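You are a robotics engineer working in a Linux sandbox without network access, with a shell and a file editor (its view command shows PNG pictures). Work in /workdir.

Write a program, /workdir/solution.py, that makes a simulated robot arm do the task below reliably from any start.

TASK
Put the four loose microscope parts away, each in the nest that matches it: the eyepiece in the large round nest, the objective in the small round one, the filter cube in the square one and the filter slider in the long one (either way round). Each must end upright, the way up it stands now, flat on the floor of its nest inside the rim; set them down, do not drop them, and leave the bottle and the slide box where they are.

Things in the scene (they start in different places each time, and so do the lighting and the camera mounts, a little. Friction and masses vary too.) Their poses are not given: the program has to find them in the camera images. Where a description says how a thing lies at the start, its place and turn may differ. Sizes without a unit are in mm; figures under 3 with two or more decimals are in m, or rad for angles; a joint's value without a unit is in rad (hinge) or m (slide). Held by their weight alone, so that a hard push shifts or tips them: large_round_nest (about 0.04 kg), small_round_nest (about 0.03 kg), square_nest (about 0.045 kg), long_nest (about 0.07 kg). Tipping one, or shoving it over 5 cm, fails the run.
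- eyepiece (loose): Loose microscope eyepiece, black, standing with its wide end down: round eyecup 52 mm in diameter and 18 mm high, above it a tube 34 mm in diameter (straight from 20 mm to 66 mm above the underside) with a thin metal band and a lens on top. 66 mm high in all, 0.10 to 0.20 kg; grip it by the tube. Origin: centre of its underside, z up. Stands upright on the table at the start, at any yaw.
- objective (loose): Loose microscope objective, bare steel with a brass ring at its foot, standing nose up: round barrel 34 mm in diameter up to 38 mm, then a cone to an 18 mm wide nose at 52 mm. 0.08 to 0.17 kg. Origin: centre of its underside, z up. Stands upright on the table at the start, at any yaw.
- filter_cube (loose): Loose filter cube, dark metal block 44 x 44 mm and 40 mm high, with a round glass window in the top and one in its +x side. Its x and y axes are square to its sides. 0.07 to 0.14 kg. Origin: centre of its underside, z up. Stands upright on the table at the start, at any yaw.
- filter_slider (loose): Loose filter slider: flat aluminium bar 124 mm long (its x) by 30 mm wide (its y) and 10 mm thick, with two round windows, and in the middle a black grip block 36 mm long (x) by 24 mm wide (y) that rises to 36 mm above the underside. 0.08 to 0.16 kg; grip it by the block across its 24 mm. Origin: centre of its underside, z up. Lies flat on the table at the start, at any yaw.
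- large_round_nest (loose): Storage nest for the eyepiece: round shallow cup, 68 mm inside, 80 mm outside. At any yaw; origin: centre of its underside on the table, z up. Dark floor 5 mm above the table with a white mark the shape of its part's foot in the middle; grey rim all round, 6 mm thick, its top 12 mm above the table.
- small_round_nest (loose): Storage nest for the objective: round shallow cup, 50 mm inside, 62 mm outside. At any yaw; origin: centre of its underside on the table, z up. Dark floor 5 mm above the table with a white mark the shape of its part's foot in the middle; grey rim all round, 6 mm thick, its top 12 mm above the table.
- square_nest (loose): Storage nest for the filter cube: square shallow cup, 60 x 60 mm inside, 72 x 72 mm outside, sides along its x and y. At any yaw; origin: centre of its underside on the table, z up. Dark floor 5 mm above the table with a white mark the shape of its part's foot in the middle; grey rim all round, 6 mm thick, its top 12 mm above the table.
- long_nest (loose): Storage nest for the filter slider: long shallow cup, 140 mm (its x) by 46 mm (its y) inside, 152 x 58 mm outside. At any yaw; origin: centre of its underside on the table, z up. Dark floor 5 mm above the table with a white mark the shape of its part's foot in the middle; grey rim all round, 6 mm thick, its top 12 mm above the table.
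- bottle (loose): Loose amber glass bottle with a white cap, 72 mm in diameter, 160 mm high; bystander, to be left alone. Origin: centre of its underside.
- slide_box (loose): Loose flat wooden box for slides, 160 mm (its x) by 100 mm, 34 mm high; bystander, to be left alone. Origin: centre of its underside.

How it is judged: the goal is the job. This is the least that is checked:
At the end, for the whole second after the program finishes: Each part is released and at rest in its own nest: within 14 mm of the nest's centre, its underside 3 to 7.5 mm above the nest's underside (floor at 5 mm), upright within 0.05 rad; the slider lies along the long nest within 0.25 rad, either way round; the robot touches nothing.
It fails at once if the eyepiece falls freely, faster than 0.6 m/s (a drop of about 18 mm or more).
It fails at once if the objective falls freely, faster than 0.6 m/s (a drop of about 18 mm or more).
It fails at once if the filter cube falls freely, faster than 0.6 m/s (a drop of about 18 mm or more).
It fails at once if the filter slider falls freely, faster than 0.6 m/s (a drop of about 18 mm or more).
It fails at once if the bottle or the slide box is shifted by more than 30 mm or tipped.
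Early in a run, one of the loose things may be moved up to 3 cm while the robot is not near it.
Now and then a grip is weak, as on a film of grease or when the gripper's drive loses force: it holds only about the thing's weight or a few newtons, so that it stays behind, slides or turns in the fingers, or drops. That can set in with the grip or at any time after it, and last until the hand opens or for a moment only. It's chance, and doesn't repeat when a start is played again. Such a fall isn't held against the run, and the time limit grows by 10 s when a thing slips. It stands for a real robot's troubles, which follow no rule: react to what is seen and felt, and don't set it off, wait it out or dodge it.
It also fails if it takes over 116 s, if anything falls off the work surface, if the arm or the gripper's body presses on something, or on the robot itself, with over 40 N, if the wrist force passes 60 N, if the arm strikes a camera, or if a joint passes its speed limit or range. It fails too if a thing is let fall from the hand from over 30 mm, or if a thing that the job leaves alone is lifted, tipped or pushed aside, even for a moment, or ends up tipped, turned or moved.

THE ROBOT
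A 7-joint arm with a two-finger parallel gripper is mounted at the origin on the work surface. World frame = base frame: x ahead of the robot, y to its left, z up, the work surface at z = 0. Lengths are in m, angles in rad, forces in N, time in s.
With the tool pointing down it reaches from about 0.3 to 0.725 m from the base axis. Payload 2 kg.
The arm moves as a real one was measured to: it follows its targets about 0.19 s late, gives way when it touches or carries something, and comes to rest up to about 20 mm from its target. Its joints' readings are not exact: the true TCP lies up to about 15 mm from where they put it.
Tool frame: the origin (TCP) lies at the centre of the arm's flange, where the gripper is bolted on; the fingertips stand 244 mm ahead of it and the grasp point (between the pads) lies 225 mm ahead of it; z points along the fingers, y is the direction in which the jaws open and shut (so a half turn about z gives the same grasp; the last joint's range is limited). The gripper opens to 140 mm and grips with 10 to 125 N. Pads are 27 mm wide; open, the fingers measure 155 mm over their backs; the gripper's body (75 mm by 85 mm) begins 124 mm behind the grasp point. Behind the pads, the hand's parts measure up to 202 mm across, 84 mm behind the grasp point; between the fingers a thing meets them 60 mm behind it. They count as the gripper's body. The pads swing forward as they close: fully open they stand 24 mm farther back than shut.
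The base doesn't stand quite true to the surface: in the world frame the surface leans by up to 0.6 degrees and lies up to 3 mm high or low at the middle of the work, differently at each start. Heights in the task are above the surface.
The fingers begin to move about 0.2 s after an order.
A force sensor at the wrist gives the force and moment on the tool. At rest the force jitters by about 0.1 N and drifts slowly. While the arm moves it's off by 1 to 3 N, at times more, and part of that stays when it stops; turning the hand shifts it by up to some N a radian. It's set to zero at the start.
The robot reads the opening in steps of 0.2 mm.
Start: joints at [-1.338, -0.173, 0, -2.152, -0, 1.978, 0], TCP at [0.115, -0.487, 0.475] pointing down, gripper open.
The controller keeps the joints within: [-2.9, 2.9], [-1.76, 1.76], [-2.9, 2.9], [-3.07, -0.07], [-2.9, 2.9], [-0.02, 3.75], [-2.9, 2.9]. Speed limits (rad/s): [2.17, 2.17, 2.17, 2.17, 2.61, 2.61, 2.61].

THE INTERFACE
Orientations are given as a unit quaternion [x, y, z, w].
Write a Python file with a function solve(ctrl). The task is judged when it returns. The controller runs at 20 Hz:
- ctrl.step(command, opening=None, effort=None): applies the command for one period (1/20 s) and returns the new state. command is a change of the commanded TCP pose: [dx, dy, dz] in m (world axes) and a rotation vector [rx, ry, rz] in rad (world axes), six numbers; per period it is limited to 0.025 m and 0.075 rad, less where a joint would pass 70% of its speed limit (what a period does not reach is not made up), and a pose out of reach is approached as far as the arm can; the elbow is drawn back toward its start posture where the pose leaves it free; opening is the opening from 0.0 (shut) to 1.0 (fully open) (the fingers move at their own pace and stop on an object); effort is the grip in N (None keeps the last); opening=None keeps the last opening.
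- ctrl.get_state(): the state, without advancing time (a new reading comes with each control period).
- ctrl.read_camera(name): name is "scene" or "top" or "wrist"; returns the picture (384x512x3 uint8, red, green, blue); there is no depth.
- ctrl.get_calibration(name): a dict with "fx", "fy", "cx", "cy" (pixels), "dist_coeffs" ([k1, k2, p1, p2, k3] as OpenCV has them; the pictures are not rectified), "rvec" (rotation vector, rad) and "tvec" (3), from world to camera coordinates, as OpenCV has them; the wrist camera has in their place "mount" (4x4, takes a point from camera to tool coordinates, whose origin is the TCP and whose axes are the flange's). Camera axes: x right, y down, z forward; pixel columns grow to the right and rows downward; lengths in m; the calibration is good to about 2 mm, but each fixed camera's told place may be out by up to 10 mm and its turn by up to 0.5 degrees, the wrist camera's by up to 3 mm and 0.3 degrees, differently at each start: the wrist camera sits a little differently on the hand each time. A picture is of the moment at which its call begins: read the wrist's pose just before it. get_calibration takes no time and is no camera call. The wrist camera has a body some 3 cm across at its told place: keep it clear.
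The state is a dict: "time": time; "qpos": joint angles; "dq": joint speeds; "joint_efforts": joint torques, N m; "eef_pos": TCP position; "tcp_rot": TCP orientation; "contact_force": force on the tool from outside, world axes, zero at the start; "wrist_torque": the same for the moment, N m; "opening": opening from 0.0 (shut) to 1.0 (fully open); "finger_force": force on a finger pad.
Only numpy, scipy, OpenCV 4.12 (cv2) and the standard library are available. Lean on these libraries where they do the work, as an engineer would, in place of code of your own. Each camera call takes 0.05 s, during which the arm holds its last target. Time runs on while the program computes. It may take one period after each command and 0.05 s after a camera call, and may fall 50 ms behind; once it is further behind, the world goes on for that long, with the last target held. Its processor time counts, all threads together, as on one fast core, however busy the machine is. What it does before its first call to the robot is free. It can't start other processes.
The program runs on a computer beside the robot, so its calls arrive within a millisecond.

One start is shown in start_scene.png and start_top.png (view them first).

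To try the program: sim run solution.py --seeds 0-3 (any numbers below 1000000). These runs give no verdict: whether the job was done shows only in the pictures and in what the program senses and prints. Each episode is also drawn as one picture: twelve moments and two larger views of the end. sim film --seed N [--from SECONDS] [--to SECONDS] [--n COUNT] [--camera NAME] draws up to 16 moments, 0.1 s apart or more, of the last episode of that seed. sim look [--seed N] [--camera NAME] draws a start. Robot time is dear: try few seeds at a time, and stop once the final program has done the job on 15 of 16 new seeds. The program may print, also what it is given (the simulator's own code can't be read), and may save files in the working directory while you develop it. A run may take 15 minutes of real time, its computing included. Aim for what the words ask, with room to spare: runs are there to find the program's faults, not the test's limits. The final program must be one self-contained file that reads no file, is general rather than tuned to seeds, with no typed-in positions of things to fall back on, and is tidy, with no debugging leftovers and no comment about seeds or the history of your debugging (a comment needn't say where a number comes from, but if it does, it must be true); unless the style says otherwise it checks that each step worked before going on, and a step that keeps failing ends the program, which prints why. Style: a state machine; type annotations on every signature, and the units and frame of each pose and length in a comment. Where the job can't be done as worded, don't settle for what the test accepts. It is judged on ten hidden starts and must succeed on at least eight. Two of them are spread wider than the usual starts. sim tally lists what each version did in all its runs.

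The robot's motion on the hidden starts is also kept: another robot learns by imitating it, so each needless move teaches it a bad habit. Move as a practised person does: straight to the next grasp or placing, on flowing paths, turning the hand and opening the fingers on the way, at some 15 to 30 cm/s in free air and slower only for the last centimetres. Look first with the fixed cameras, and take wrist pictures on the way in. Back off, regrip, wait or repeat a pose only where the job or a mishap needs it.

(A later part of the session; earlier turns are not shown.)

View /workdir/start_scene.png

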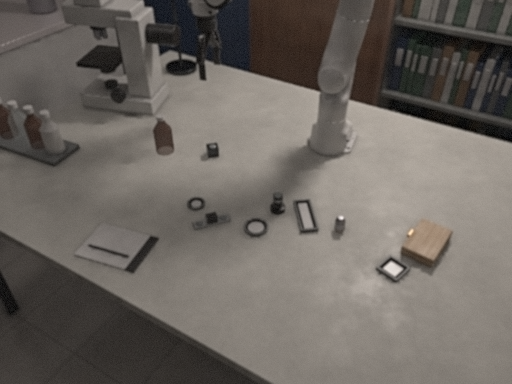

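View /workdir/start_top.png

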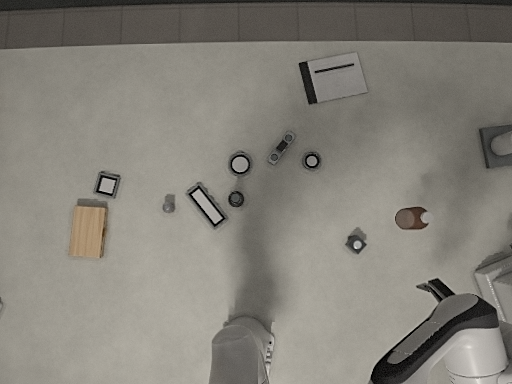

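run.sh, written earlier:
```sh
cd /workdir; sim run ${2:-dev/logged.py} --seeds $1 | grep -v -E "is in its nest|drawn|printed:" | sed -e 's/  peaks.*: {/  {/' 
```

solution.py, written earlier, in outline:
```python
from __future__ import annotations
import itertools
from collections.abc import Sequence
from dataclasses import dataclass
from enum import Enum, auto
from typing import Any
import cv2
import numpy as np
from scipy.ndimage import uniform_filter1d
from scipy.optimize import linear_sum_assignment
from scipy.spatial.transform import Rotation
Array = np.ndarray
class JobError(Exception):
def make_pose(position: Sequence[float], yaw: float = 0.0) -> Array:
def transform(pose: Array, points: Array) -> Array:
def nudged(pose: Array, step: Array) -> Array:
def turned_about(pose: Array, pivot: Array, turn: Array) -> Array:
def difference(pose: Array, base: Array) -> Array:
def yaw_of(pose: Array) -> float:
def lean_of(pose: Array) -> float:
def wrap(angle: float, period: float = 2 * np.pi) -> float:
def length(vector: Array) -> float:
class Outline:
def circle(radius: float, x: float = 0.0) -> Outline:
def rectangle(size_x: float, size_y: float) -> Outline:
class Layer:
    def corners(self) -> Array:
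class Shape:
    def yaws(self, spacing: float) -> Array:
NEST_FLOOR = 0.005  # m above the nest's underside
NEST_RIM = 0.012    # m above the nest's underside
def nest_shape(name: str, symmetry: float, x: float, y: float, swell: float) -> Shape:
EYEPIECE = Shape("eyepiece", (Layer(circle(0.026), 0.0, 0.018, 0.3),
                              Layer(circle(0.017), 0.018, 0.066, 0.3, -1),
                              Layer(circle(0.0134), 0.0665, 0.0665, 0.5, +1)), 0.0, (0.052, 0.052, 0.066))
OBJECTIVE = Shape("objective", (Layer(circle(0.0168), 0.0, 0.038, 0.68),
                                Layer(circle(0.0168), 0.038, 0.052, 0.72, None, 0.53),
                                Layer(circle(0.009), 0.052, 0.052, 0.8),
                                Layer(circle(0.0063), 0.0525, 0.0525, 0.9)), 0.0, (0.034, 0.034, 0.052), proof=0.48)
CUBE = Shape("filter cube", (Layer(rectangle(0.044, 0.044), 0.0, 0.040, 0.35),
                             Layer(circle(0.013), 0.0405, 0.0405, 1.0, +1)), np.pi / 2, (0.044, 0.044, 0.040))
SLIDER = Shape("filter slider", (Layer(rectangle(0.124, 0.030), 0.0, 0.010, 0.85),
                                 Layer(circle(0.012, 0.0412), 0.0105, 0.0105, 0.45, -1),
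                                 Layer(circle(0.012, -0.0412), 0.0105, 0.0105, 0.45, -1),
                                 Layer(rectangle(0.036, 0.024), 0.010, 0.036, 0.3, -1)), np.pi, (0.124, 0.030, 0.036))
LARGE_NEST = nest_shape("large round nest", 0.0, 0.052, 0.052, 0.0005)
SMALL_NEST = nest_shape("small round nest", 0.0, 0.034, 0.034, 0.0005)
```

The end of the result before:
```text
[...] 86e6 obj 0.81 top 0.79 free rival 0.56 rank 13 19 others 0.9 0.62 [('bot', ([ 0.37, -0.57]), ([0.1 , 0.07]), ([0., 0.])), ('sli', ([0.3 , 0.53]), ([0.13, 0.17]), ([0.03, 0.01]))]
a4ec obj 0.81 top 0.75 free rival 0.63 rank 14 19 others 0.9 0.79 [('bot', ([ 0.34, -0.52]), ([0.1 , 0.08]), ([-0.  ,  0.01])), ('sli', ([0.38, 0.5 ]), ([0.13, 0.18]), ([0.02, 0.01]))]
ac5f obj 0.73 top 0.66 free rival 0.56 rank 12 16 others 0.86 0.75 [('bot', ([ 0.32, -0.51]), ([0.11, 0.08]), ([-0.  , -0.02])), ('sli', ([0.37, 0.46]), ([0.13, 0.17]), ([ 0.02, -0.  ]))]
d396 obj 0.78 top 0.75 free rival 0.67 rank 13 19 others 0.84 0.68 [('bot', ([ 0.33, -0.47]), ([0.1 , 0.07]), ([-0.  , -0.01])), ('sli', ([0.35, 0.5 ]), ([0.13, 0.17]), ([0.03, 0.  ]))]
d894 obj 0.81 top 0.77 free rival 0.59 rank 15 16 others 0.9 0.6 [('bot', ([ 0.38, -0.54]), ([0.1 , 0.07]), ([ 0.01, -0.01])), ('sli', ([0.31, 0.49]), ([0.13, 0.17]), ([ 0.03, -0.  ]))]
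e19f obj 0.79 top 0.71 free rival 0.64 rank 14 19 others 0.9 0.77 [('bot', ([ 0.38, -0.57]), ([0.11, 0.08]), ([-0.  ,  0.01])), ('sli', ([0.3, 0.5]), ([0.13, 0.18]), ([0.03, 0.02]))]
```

```bash
cd /workdir/dev; python3 - <<'E'
import sys,glob,pickle,numpy as np,cv2
sys.path.insert(0,'..');import solution as S
shapes=[S.EYEPIECE,S.OBJECTIVE,S.CUBE,S.SLIDER,S.LARGE_NEST,S.SMALL_NEST,S.SQUARE_NEST,S.LONG_NEST];rows=[]
for h in('1e85','6c22'):
    D=pickle.load(open(f'logs/{h}.pkl','rb'));o={n:S.Overview(D['cal'][n],S.Lens(D['cal'][n]),cv2.imdecode(p,1)) for n,st,p in D['pics'][1:3]}
    r=S.survey(o['top'],o['scene'],shapes)
    print([(s.name,*[round(o[n].match(s,p[:3,3],[S.yaw_of(p)],.035)[0],2) for n in('top','scene')]) for s,p in r.items()])
    r|={k:v[0] for k,v in o['top'].bystanders().items()};ims=[]
    for n in('top','scene'):
        im=cv2.resize(cv2.convertScaleAbs(o[n].colour,alpha=1.4),None,fx=2,fy=2)
        for s,p in r.items(): cv2.polylines(im,[cv2.convexHull((o[n].view.project(S.transform(p,s.layers[0].corners()))*2+.5).astype(np.int32))],True,(255,0,0))
        ims.append(im[160:620,40:1000])
    rows.append(np.hstack(ims))
cv2.imwrite('../pics/z.png',np.vstack(rows)[...,::-1])
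E
```

View /workdir/pics/z.png

```text
[('eyepiece', 0.96, 0.82), ('objective', np.float32(0.57), 0.91), ('filter cube', 0.94, 0.86), ('filter slider', 0.89, np.float32(0.46)), ('large round nest', 0.96, 0.96), ('small round nest', 0.94, 0.93), ('square nest', 0.95, 0.93), ('long nest', 0.96, 0.94)]
[('eyepiece', 0.93, 0.95), ('objective', 0.77, 0.87), ('filter cube', 0.8, 0.91), ('filter slider', 0.94, 0.95), ('large round nest', 0.92, 0.92), ('small round nest', 0.94, 0.94), ('square nest', 0.93, 0.92), ('long nest', 0.92, 0.93)]
```

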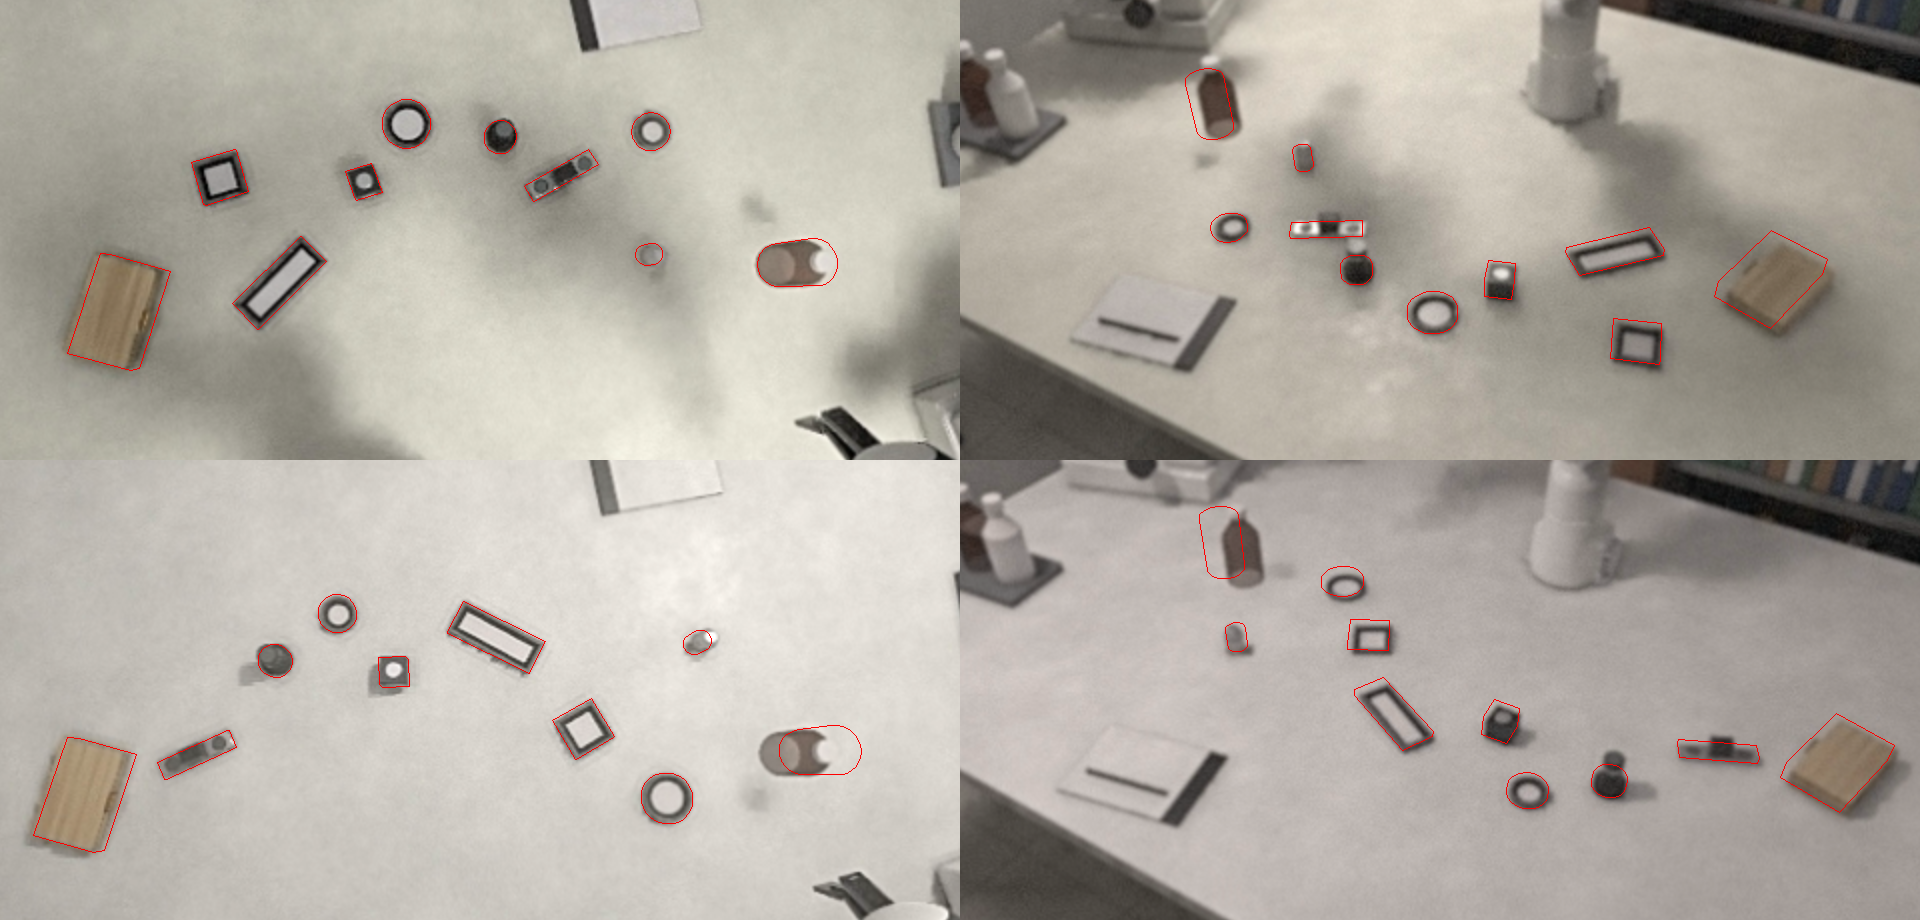

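```bash
cd /workdir/dev && cat p1_vision.py && cat t13.py && ls logs | wc -l
```

```bash
cd /workdir/dev && cat p2_wrist.py p3_motion.py
```

```bash
cd /workdir/dev && cat p4_job.py; cat logger.py; cat run.sh
```

```text
"""Put four microscope parts into their nests.

The fixed cameras find everything once; the wrist camera steers each grasp and placing, and watches the part in
the hand; the wrist force tells when a part stands on its nest's floor. `Job` is the state machine.

Units are m, rad, s and N; picture coordinates are in px. A pose is a 4x4 matrix that takes points from a thing's
own frame into the frame named. Frames: "world" is the base frame as the joint readings give it; "map" is the base
frame as the top camera gives it; "tool" has its origin at the TCP, z along the fingers and y across the jaws.
"""
from __future__ import annotations

import itertools
from collections.abc import Sequence
from dataclasses import dataclass
from enum import Enum, auto
from typing import Any

import cv2
import numpy as np
from scipy.ndimage import uniform_filter1d
from scipy.optimize import linear_sum_assignment
from scipy.spatial.transform import Rotation

Array = np.ndarray
cv2.setNumThreads(1)


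class JobError(Exception):
    """A step kept failing; the message says why."""


# ---------------------------------------------------------------------------------------------------- geometry

def make_pose(position: Sequence[float], yaw: float = 0.0) -> Array:
    """Upright pose from a position (m) and a yaw (rad), in the frame these are given in."""
    c, s = np.cos(yaw), np.sin(yaw)
    return np.array([[c, -s, 0, position[0]], [s, c, 0, position[1]], [0, 0, 1, position[2]], [0, 0, 0, 1.0]])


def transform(pose: Array, points: Array) -> Array:
    """Points (m) taken from the pose's own frame into its parent frame."""
    return points @ pose[:3, :3].T + pose[:3, 3]


def nudged(pose: Array, step: Array) -> Array:
    """The pose shifted by step[:3] (m) and turned about its origin by step[3:] (rad), in its parent's axes."""
    result = pose.copy()
    result[:3, :3] = cv2.Rodrigues(step[3:])[0] @ pose[:3, :3]
    result[:3, 3] += step[:3]
    return result


def turned_about(pose: Array, pivot: Array, turn: Array) -> Array:
    """The pose turned by a rotation vector (rad) about a point (m), both in its parent frame."""
    return nudged(make_pose(pivot), np.r_[np.zeros(3), turn]) @ make_pose(-pivot) @ pose


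def difference(pose: Array, base: Array) -> Array:
    """The step (m, rad; parent's axes) that nudges `base` onto `pose`."""
    return np.r_[pose[:3, 3] - base[:3, 3], cv2.Rodrigues(pose[:3, :3] @ base[:3, :3].T)[0].ravel()]


def yaw_of(pose: Array) -> float:
    """Heading (rad) of the pose's x axis in its parent frame."""
    return float(np.arctan2(pose[1, 0], pose[0, 0]))


def lean_of(pose: Array) -> float:
    """Angle (rad) between the pose's z axis and its parent frame's."""
    return float(np.arccos(np.clip(pose[2, 2], -1.0, 1.0)))


def wrap(angle: float, period: float = 2 * np.pi) -> float:
    """The angle (rad) brought within half a period of zero."""
    return (angle + period / 2) % period - period / 2


def length(vector: Array) -> float:
    return float(np.linalg.norm(vector))


# ------------------------------------------------------------------------------------------------------ shapes

@dataclass(frozen=True)
class Outline:
    """Closed curve in a thing's xy plane: samples (m), their outward normals, and the corners (m) to draw it by."""
    points: Array
    normals: Array
    corners: Array


def circle(radius: float, x: float = 0.0) -> Outline:
    """Circle of `radius` (m) centred `x` (m) along the thing's x axis."""
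    angles = np.linspace(0, 2 * np.pi, int(np.clip(radius * 3000, 36, 64)), endpoint=False)
    normals = np.c_[np.cos(angles), np.sin(angles)]
    points = normals * radius + [x, 0.0]
    return Outline(points, normals, points)


def rectangle(size_x: float, size_y: float) -> Outline:
    """Centred rectangle; sizes in m along the thing's axes."""
    corners = np.array([[1, -1], [1, 1], [-1, 1], [-1, -1]]) * [size_x / 2, size_y / 2]
    points, normals = [], []
    for start, end in zip(corners, np.roll(corners, -1, axis=0)):
        side = length(end - start)
        count = int(np.clip(side / 0.0035, 8, 20))
        points.append(start + np.outer(np.linspace(0.002, side - 0.002, count), (end - start) / side))
        normals.append(np.tile([(end - start)[1] / side, -(end - start)[0] / side], (count, 1)))
    return Outline(np.vstack(points), np.vstack(normals), corners)


@dataclass(frozen=True)
class Layer:
    """An outline swept upward. Layers are listed bottom first, and a later one hides an earlier one."""
    outline: Outline
    bottom: float               # m, thing's frame
    top: float                  # m, thing's frame; below `bottom` for a hollow
    shade: float                # typical brightness as a share of the table's
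    contrast: int | None = 0    # at its edge: +1 brighter inside, -1 darker inside, 0 either, None not to be used
    taper: float = 1.0          # size of the top as a share of the bottom's

    def corners(self) -> Array:
        """Corners (m, thing's frame) of the bottom and then of the top."""
        flat, ones = self.outline.corners, np.ones(len(self.outline.corners))
        return np.vstack([np.c_[flat, ones * self.bottom], np.c_[flat * self.taper, ones * self.top]])


@dataclass(frozen=True, eq=False)
class Shape:
    """What a thing looks like and how much room it takes."""
    name: str
    layers: tuple[Layer, ...]
    symmetry: float             # rad after which it looks the same; 0 if it is round
    size: tuple[float, float, float]  # m, along its own x, y and z
    proof: float = 0.56         # share of its edges that a wrist picture must show to tell it from other things

    def yaws(self, spacing: float) -> Array:
        """Yaws (rad), about `spacing` (rad) apart, that cover all its different looks."""
        return np.linspace(0, self.symmetry, max(1, round(self.symmetry / spacing)), endpoint=False)


NEST_FLOOR = 0.005  # m above the nest's underside
NEST_RIM = 0.012    # m above the nest's underside


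def nest_shape(name: str, symmetry: float, x: float, y: float, swell: float) -> Shape:
    """Nest for a foot of x by y (m); `swell` (m) is how much wider all round its edges measure in wrist pictures."""
    mark, floor, rim = (rectangle(x + 2 * margin, y + 2 * margin) if symmetry else circle(x / 2 + margin)
                        for margin in (swell, swell + 0.008, 0.014))
    layers = (Layer(rim, 0.0, NEST_RIM, 0.55, None), Layer(floor, NEST_RIM, NEST_FLOOR, 0.22, -1),
              Layer(mark, NEST_FLOOR, NEST_FLOOR, 1.2, +1))
    return Shape(name, layers, symmetry, (x + 0.028, y + 0.028, NEST_RIM), proof=0.82)


EYEPIECE = Shape("eyepiece", (Layer(circle(0.026), 0.0, 0.018, 0.3),
                              Layer(circle(0.017), 0.018, 0.066, 0.3, -1),
                              Layer(circle(0.0134), 0.0665, 0.0665, 0.5, +1)), 0.0, (0.052, 0.052, 0.066))
OBJECTIVE = Shape("objective", (Layer(circle(0.0168), 0.0, 0.038, 0.68),
                                Layer(circle(0.0168), 0.038, 0.052, 0.72, None, 0.53),
                                Layer(circle(0.009), 0.052, 0.052, 0.8),
                                Layer(circle(0.0063), 0.0525, 0.0525, 0.9)), 0.0, (0.034, 0.034, 0.052), proof=0.48)
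CUBE = Shape("filter cube", (Layer(rectangle(0.044, 0.044), 0.0, 0.040, 0.35),
                             Layer(circle(0.013), 0.0405, 0.0405, 1.0, +1)), np.pi / 2, (0.044, 0.044, 0.040))
SLIDER = Shape("filter slider", (Layer(rectangle(0.124, 0.030), 0.0, 0.010, 0.85),
                                 Layer(circle(0.012, 0.0412), 0.0105, 0.0105, 0.45, -1),
                                 Layer(circle(0.012, -0.0412), 0.0105, 0.0105, 0.45, -1),
                                 Layer(rectangle(0.036, 0.024), 0.010, 0.036, 0.3, -1)), np.pi, (0.124, 0.030, 0.036))
LARGE_NEST = nest_shape("large round nest", 0.0, 0.052, 0.052, 0.0005)
SMALL_NEST = nest_shape("small round nest", 0.0, 0.034, 0.034, 0.0005)
SQUARE_NEST = nest_shape("square nest", np.pi / 2, 0.044, 0.044, 0.0003)
LONG_NEST = nest_shape("long nest", np.pi, 0.124, 0.030, 0.0002)
BOTTLE = Shape("bottle", (Layer(circle(0.036), 0.0, 0.115, 0.5),), 0.0, (0.072, 0.072, 0.160))
SLIDE_BOX = Shape("slide box", (Layer(rectangle(0.160, 0.100), 0.0, 0.034, 1.0),), np.pi, (0.160, 0.100, 0.034))


# ---------------------------------------------------------------------------------------------------- pictures

class Lens:
    """A camera's optics; it straightens pictures so that a pinhole model fits them."""

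    def __init__(self, calibration: dict[str, Any]) -> None:
        self.focal = np.array([calibration["fx"], calibration["fy"]])   # px
        self.centre = np.array([calibration["cx"], calibration["cy"]])  # px
        matrix = np.array([[self.focal[0], 0, self.centre[0]], [0, self.focal[1], self.centre[1]], [0, 0, 1]])
        self.maps = cv2.initUndistortRectifyMap(matrix, np.asarray(calibration["dist_coeffs"], float), None, matrix,
                                                (512, 384), cv2.CV_16SC2)

    def straighten(self, picture: Array) -> Array:
        return cv2.remap(picture, *self.maps, cv2.INTER_LINEAR, borderMode=cv2.BORDER_REPLICATE)


@dataclass
class View:
    """A lens at a pose; all poses and points passed to it are in that pose's parent frame."""
    lens: Lens
    pose: Array

    def project(self, points: Array) -> Array:
        """Pixels of points (m)."""
        local = (points - self.pose[:3, 3]) @ self.pose[:3, :3]
        return local[..., :2] / np.maximum(local[..., 2:], 0.01) * self.lens.focal + self.lens.centre

    def at_height(self, pixel: Array, height: float) -> Array:
        """The point (m) seen at `pixel` whose z is `height` (m)."""
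        ray = self.pose[:3, :3] @ np.r_[(pixel - self.lens.centre) / self.lens.focal, 1.0]
        return self.pose[:3, 3] + ray * (height - self.pose[2, 3]) / ray[2]

    def scale(self, point: Array) -> float:
        """Pixels per m at a point (m)."""
        return float(self.lens.focal[0] / max((point - self.pose[:3, 3]) @ self.pose[:3, 2], 0.01))


def fill_hull(canvas: Array, pixels: Array, value: float) -> None:
    """Paint the convex hull of `pixels` onto the canvas."""
    hull = cv2.convexHull(np.round(np.clip(pixels, -4000, 4000) * 16).astype(np.int32))
    cv2.fillConvexPoly(canvas, hull, value, cv2.LINE_8, 4)


# ------------------------------------------------------------------------- finding things with the fixed cameras

REACH = (0.27, 0.78)  # m from the base axis: the ring in which things are looked for


class Overview:
    """One picture from a fixed camera, searched by comparing it with drawings of the shapes."""

    def __init__(self, calibration: dict[str, Any], lens: Lens, picture: Array) -> None:
        to_camera = np.eye(4)
        to_camera[:3, :3] = cv2.Rodrigues(np.asarray(calibration["rvec"], float))[0]
        to_camera[:3, 3] = calibration["tvec"]
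        self.view = View(lens, np.linalg.inv(to_camera))
        self.colour = lens.straighten(picture)
        grey = cv2.cvtColor(self.colour, cv2.COLOR_RGB2GRAY)
        table = cv2.resize(cv2.medianBlur(grey[::2, ::2].copy(), 27), grey.shape[::-1])
        self.shade = cv2.GaussianBlur(grey / np.maximum(table, 1).astype(np.float32), (0, 0), 0.7)

    def spots(self) -> list[Array]:
        """Places (m, on the table, map frame) within reach where sharp detail stands out from the table."""
        detail = np.abs(self.shade - cv2.GaussianBlur(self.shade, (0, 0), 3.0))
        detail = cv2.GaussianBlur(detail, (0, 0), 5.0)
        peaks = (detail >= cv2.dilate(detail, np.ones((13, 13)))) & (detail > 1.5 * np.median(detail))
        rows, columns = np.nonzero(peaks)
        order = np.argsort(-detail[rows, columns])
        places = [self.view.at_height(np.array([columns[i], rows[i]]), 0.015) * [1, 1, 0] for i in order]
        return [p for p in places if REACH[0] < length(p) < REACH[1] and p[0] > 0.1]

    def match(self, shape: Shape, place: Array, yaws: Sequence[float], radius: float) -> tuple[float, Array]:
        """Best correlation, and its pose (map frame), for the shape within `radius` (m) of `place` (m, map frame)."""
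        reach = int(radius * self.view.scale(place)) + 1
        best = (-1.0, make_pose(place))
        for yaw in yaws:
            pose = make_pose(place, yaw)
            layers = [self.view.project(transform(pose, layer.corners())) for layer in shape.layers]
            low = np.floor(np.vstack(layers).min(axis=0)).astype(int) - 4
            width, height = np.ceil(np.vstack(layers).max(axis=0)).astype(int) + 5 - low
            canvas = np.ones((height * 3, width * 3), np.float32)
            for layer, pixels in zip(shape.layers, layers):
                fill_hull(canvas, (pixels - low) * 3 + 1, layer.shade)
            drawing = cv2.GaussianBlur(cv2.resize(canvas, (width, height), interpolation=cv2.INTER_AREA), (0, 0), 0.8)
            patch = cv2.getRectSubPix(self.shade, (width + 2 * reach, height + 2 * reach),
                                      (low[0] + (width - 1) / 2, low[1] + (height - 1) / 2))
            _, likeness, _, (u, v) = cv2.minMaxLoc(cv2.matchTemplate(patch, drawing, cv2.TM_CCOEFF_NORMED))
            gain = likeness * patch[v:v + height, u:u + width].std() / drawing.std()
            score = likeness * min(1.0, 1.6 * gain, 1.5 / max(gain, 1e-3))  # too faint or too bold counts against it
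            if score > best[0]:
                found = self.view.at_height(self.view.project(place) + [u - reach, v - reach], place[2])
                best = (score, make_pose(found, yaw))
        return best

    def bystanders(self) -> dict[Shape, tuple[Array, Array]]:
        """Pose (map frame) and apparent extent (m) of the bottle and the slide box where they show, told by their colours."""
        red, _, blue = cv2.split(np.log(cv2.blur(self.colour, (3, 3)).astype(np.float32) + 8))
        warmth = red - blue - np.median((red - blue)[::4, ::4])
        mask = cv2.morphologyEx((warmth > 0.07).astype(np.uint8), cv2.MORPH_OPEN, np.ones((3, 3)))
        found = {}
        for contour in sorted(cv2.findContours(mask, cv2.RETR_EXTERNAL, cv2.CHAIN_APPROX_SIMPLE)[0],
                              key=cv2.contourArea):
            pixels = contour[:, 0]
            middle = self.view.at_height(pixels.mean(axis=0), 0.05)
            if cv2.contourArea(contour) < 200 or length(middle[:2]) > 0.85 or middle[0] < 0:
                continue
            is_bottle = min(cv2.minAreaRect(pixels)[1]) < 0.096 * self.view.scale(middle)
            height = 0.0 if is_bottle else SLIDE_BOX.size[2]
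            border = np.array([self.view.at_height(pixel, height)[:2] for pixel in pixels], np.float32)
            if is_bottle:  # it leans away from the camera in the picture, so its foot is at the near end
                away = border.mean(axis=0) - self.view.pose[:2, 3]
                axes = np.array([away, [-away[1], away[0]]]) / length(away)
                along, across = axes @ border.T
                foot = np.array([along.min() + BOTTLE.size[0] / 2, (across.min() + across.max()) / 2]) @ axes
                found[BOTTLE] = (make_pose([*foot, 0.0]), np.array([np.ptp(along), np.ptp(across)]))
            else:
                centre, sides, degrees = cv2.minAreaRect(border)
                yaw = np.radians(degrees + 90 * (sides[0] < sides[1]))
                found[SLIDE_BOX] = (make_pose([*centre, 0.0], yaw), np.sort(sides))
        return found


def survey(top: Overview, scene: Overview, shapes: Sequence[Shape]) -> dict[Shape, Array]:
    """Pose (map frame) of each shape that is found; both cameras vote and no two shapes share a place."""
    places: list[Array] = []
    options: dict[tuple[int, int], tuple[float, Array, Array]] = {}
    for spot in top.spots()[:28]:
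        for row, shape in enumerate(shapes):
            score, pose = top.match(shape, spot, shape.yaws(0.35), 0.02 + 0.25 * shape.size[0])
            if score < (0.3 if shape is OBJECTIVE else 0.5):
                continue
            if shape.symmetry:
                score, pose = top.match(shape, pose[:3, 3], yaw_of(pose) + np.linspace(-0.14, 0.14, 5), 0.006)
            side_score, side_pose = scene.match(shape, pose[:3, 3], [yaw_of(pose)], 0.035)
            column = next((i for i, p in enumerate(places) if length(p - pose[:3, 3]) < 0.03), len(places))
            if column == len(places):
                places.append(pose[:3, 3])
            if (score + side_score) / 2 > options.get((row, column), (0.0,))[0]:
                options[row, column] = ((score + side_score) / 2, pose, side_pose)
    scores = np.zeros((len(shapes), len(places) + len(shapes)))
    for key, option in options.items():
        scores[key] = option[0]
    chosen = {shapes[row]: options[row, column][1:]
              for row, column in zip(*linear_sum_assignment(scores, maximize=True)) if scores[row, column] > 0.45}
    if OBJECTIVE in chosen:  # from above its steel blends with its shadow, so the side view gets half the say
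        offset = np.median([(pose - side_pose)[:3, 3] for pose, side_pose in chosen.values()], axis=0)
        pose, side_pose = chosen[OBJECTIVE]
        pose[:3, 3] = (pose[:3, 3] + side_pose[:3, 3] + offset) / 2
    return {shape: pose for shape, (pose, _) in chosen.items()}

import sys,glob,pickle,numpy as np,cv2
sys.path.insert(0,'..');import solution as S
np.set_printoptions(precision=2,suppress=True,linewidth=220)
shapes=[S.EYEPIECE,S.OBJECTIVE,S.CUBE,S.SLIDER,S.LARGE_NEST,S.SMALL_NEST,S.SQUARE_NEST,S.LONG_NEST]
ol=S.linear_sum_assignment
def l(sc,**k):
    global SC;SC=sc;return ol(sc,**k)
S.linear_sum_assignment=l
for f in sorted(glob.glob('logs/*.pkl')):
    D=pickle.load(open(f,'rb'));o={n:S.Overview(D['cal'][n],S.Lens(D['cal'][n]),cv2.imdecode(p,1)) for n,st,p in D['pics'][1:3]}
    r=S.survey(o['top'],o['scene'],shapes);a,b=ol(SC,maximize=True);rest=SC.copy();rest[:,b]=0;p=r[S.OBJECTIVE][:3,3];sp=o['top'].spots()
    bt,bs=o['top'].bystanders(),o['scene'].bystanders()
    print(f[5:9],'obj',SC[1,b[1]].round(2),'top',round(o['top'].match(S.OBJECTIVE,p,[0],.02)[0],2),'free rival',rest[1].max().round(2),'rank',np.argmin([S.length(s-p) for s in sp]),len(sp),'others',np.delete(SC[a,b],1).min().round(2),rest.max().round(2),[(k.name[:3],v[0][:2,3],v[1],(bs[k][0]-v[0])[:2,3] if k in bs else None) for k,v in sorted(bt.items(),key=lambda x:x[0].name)])
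20
```

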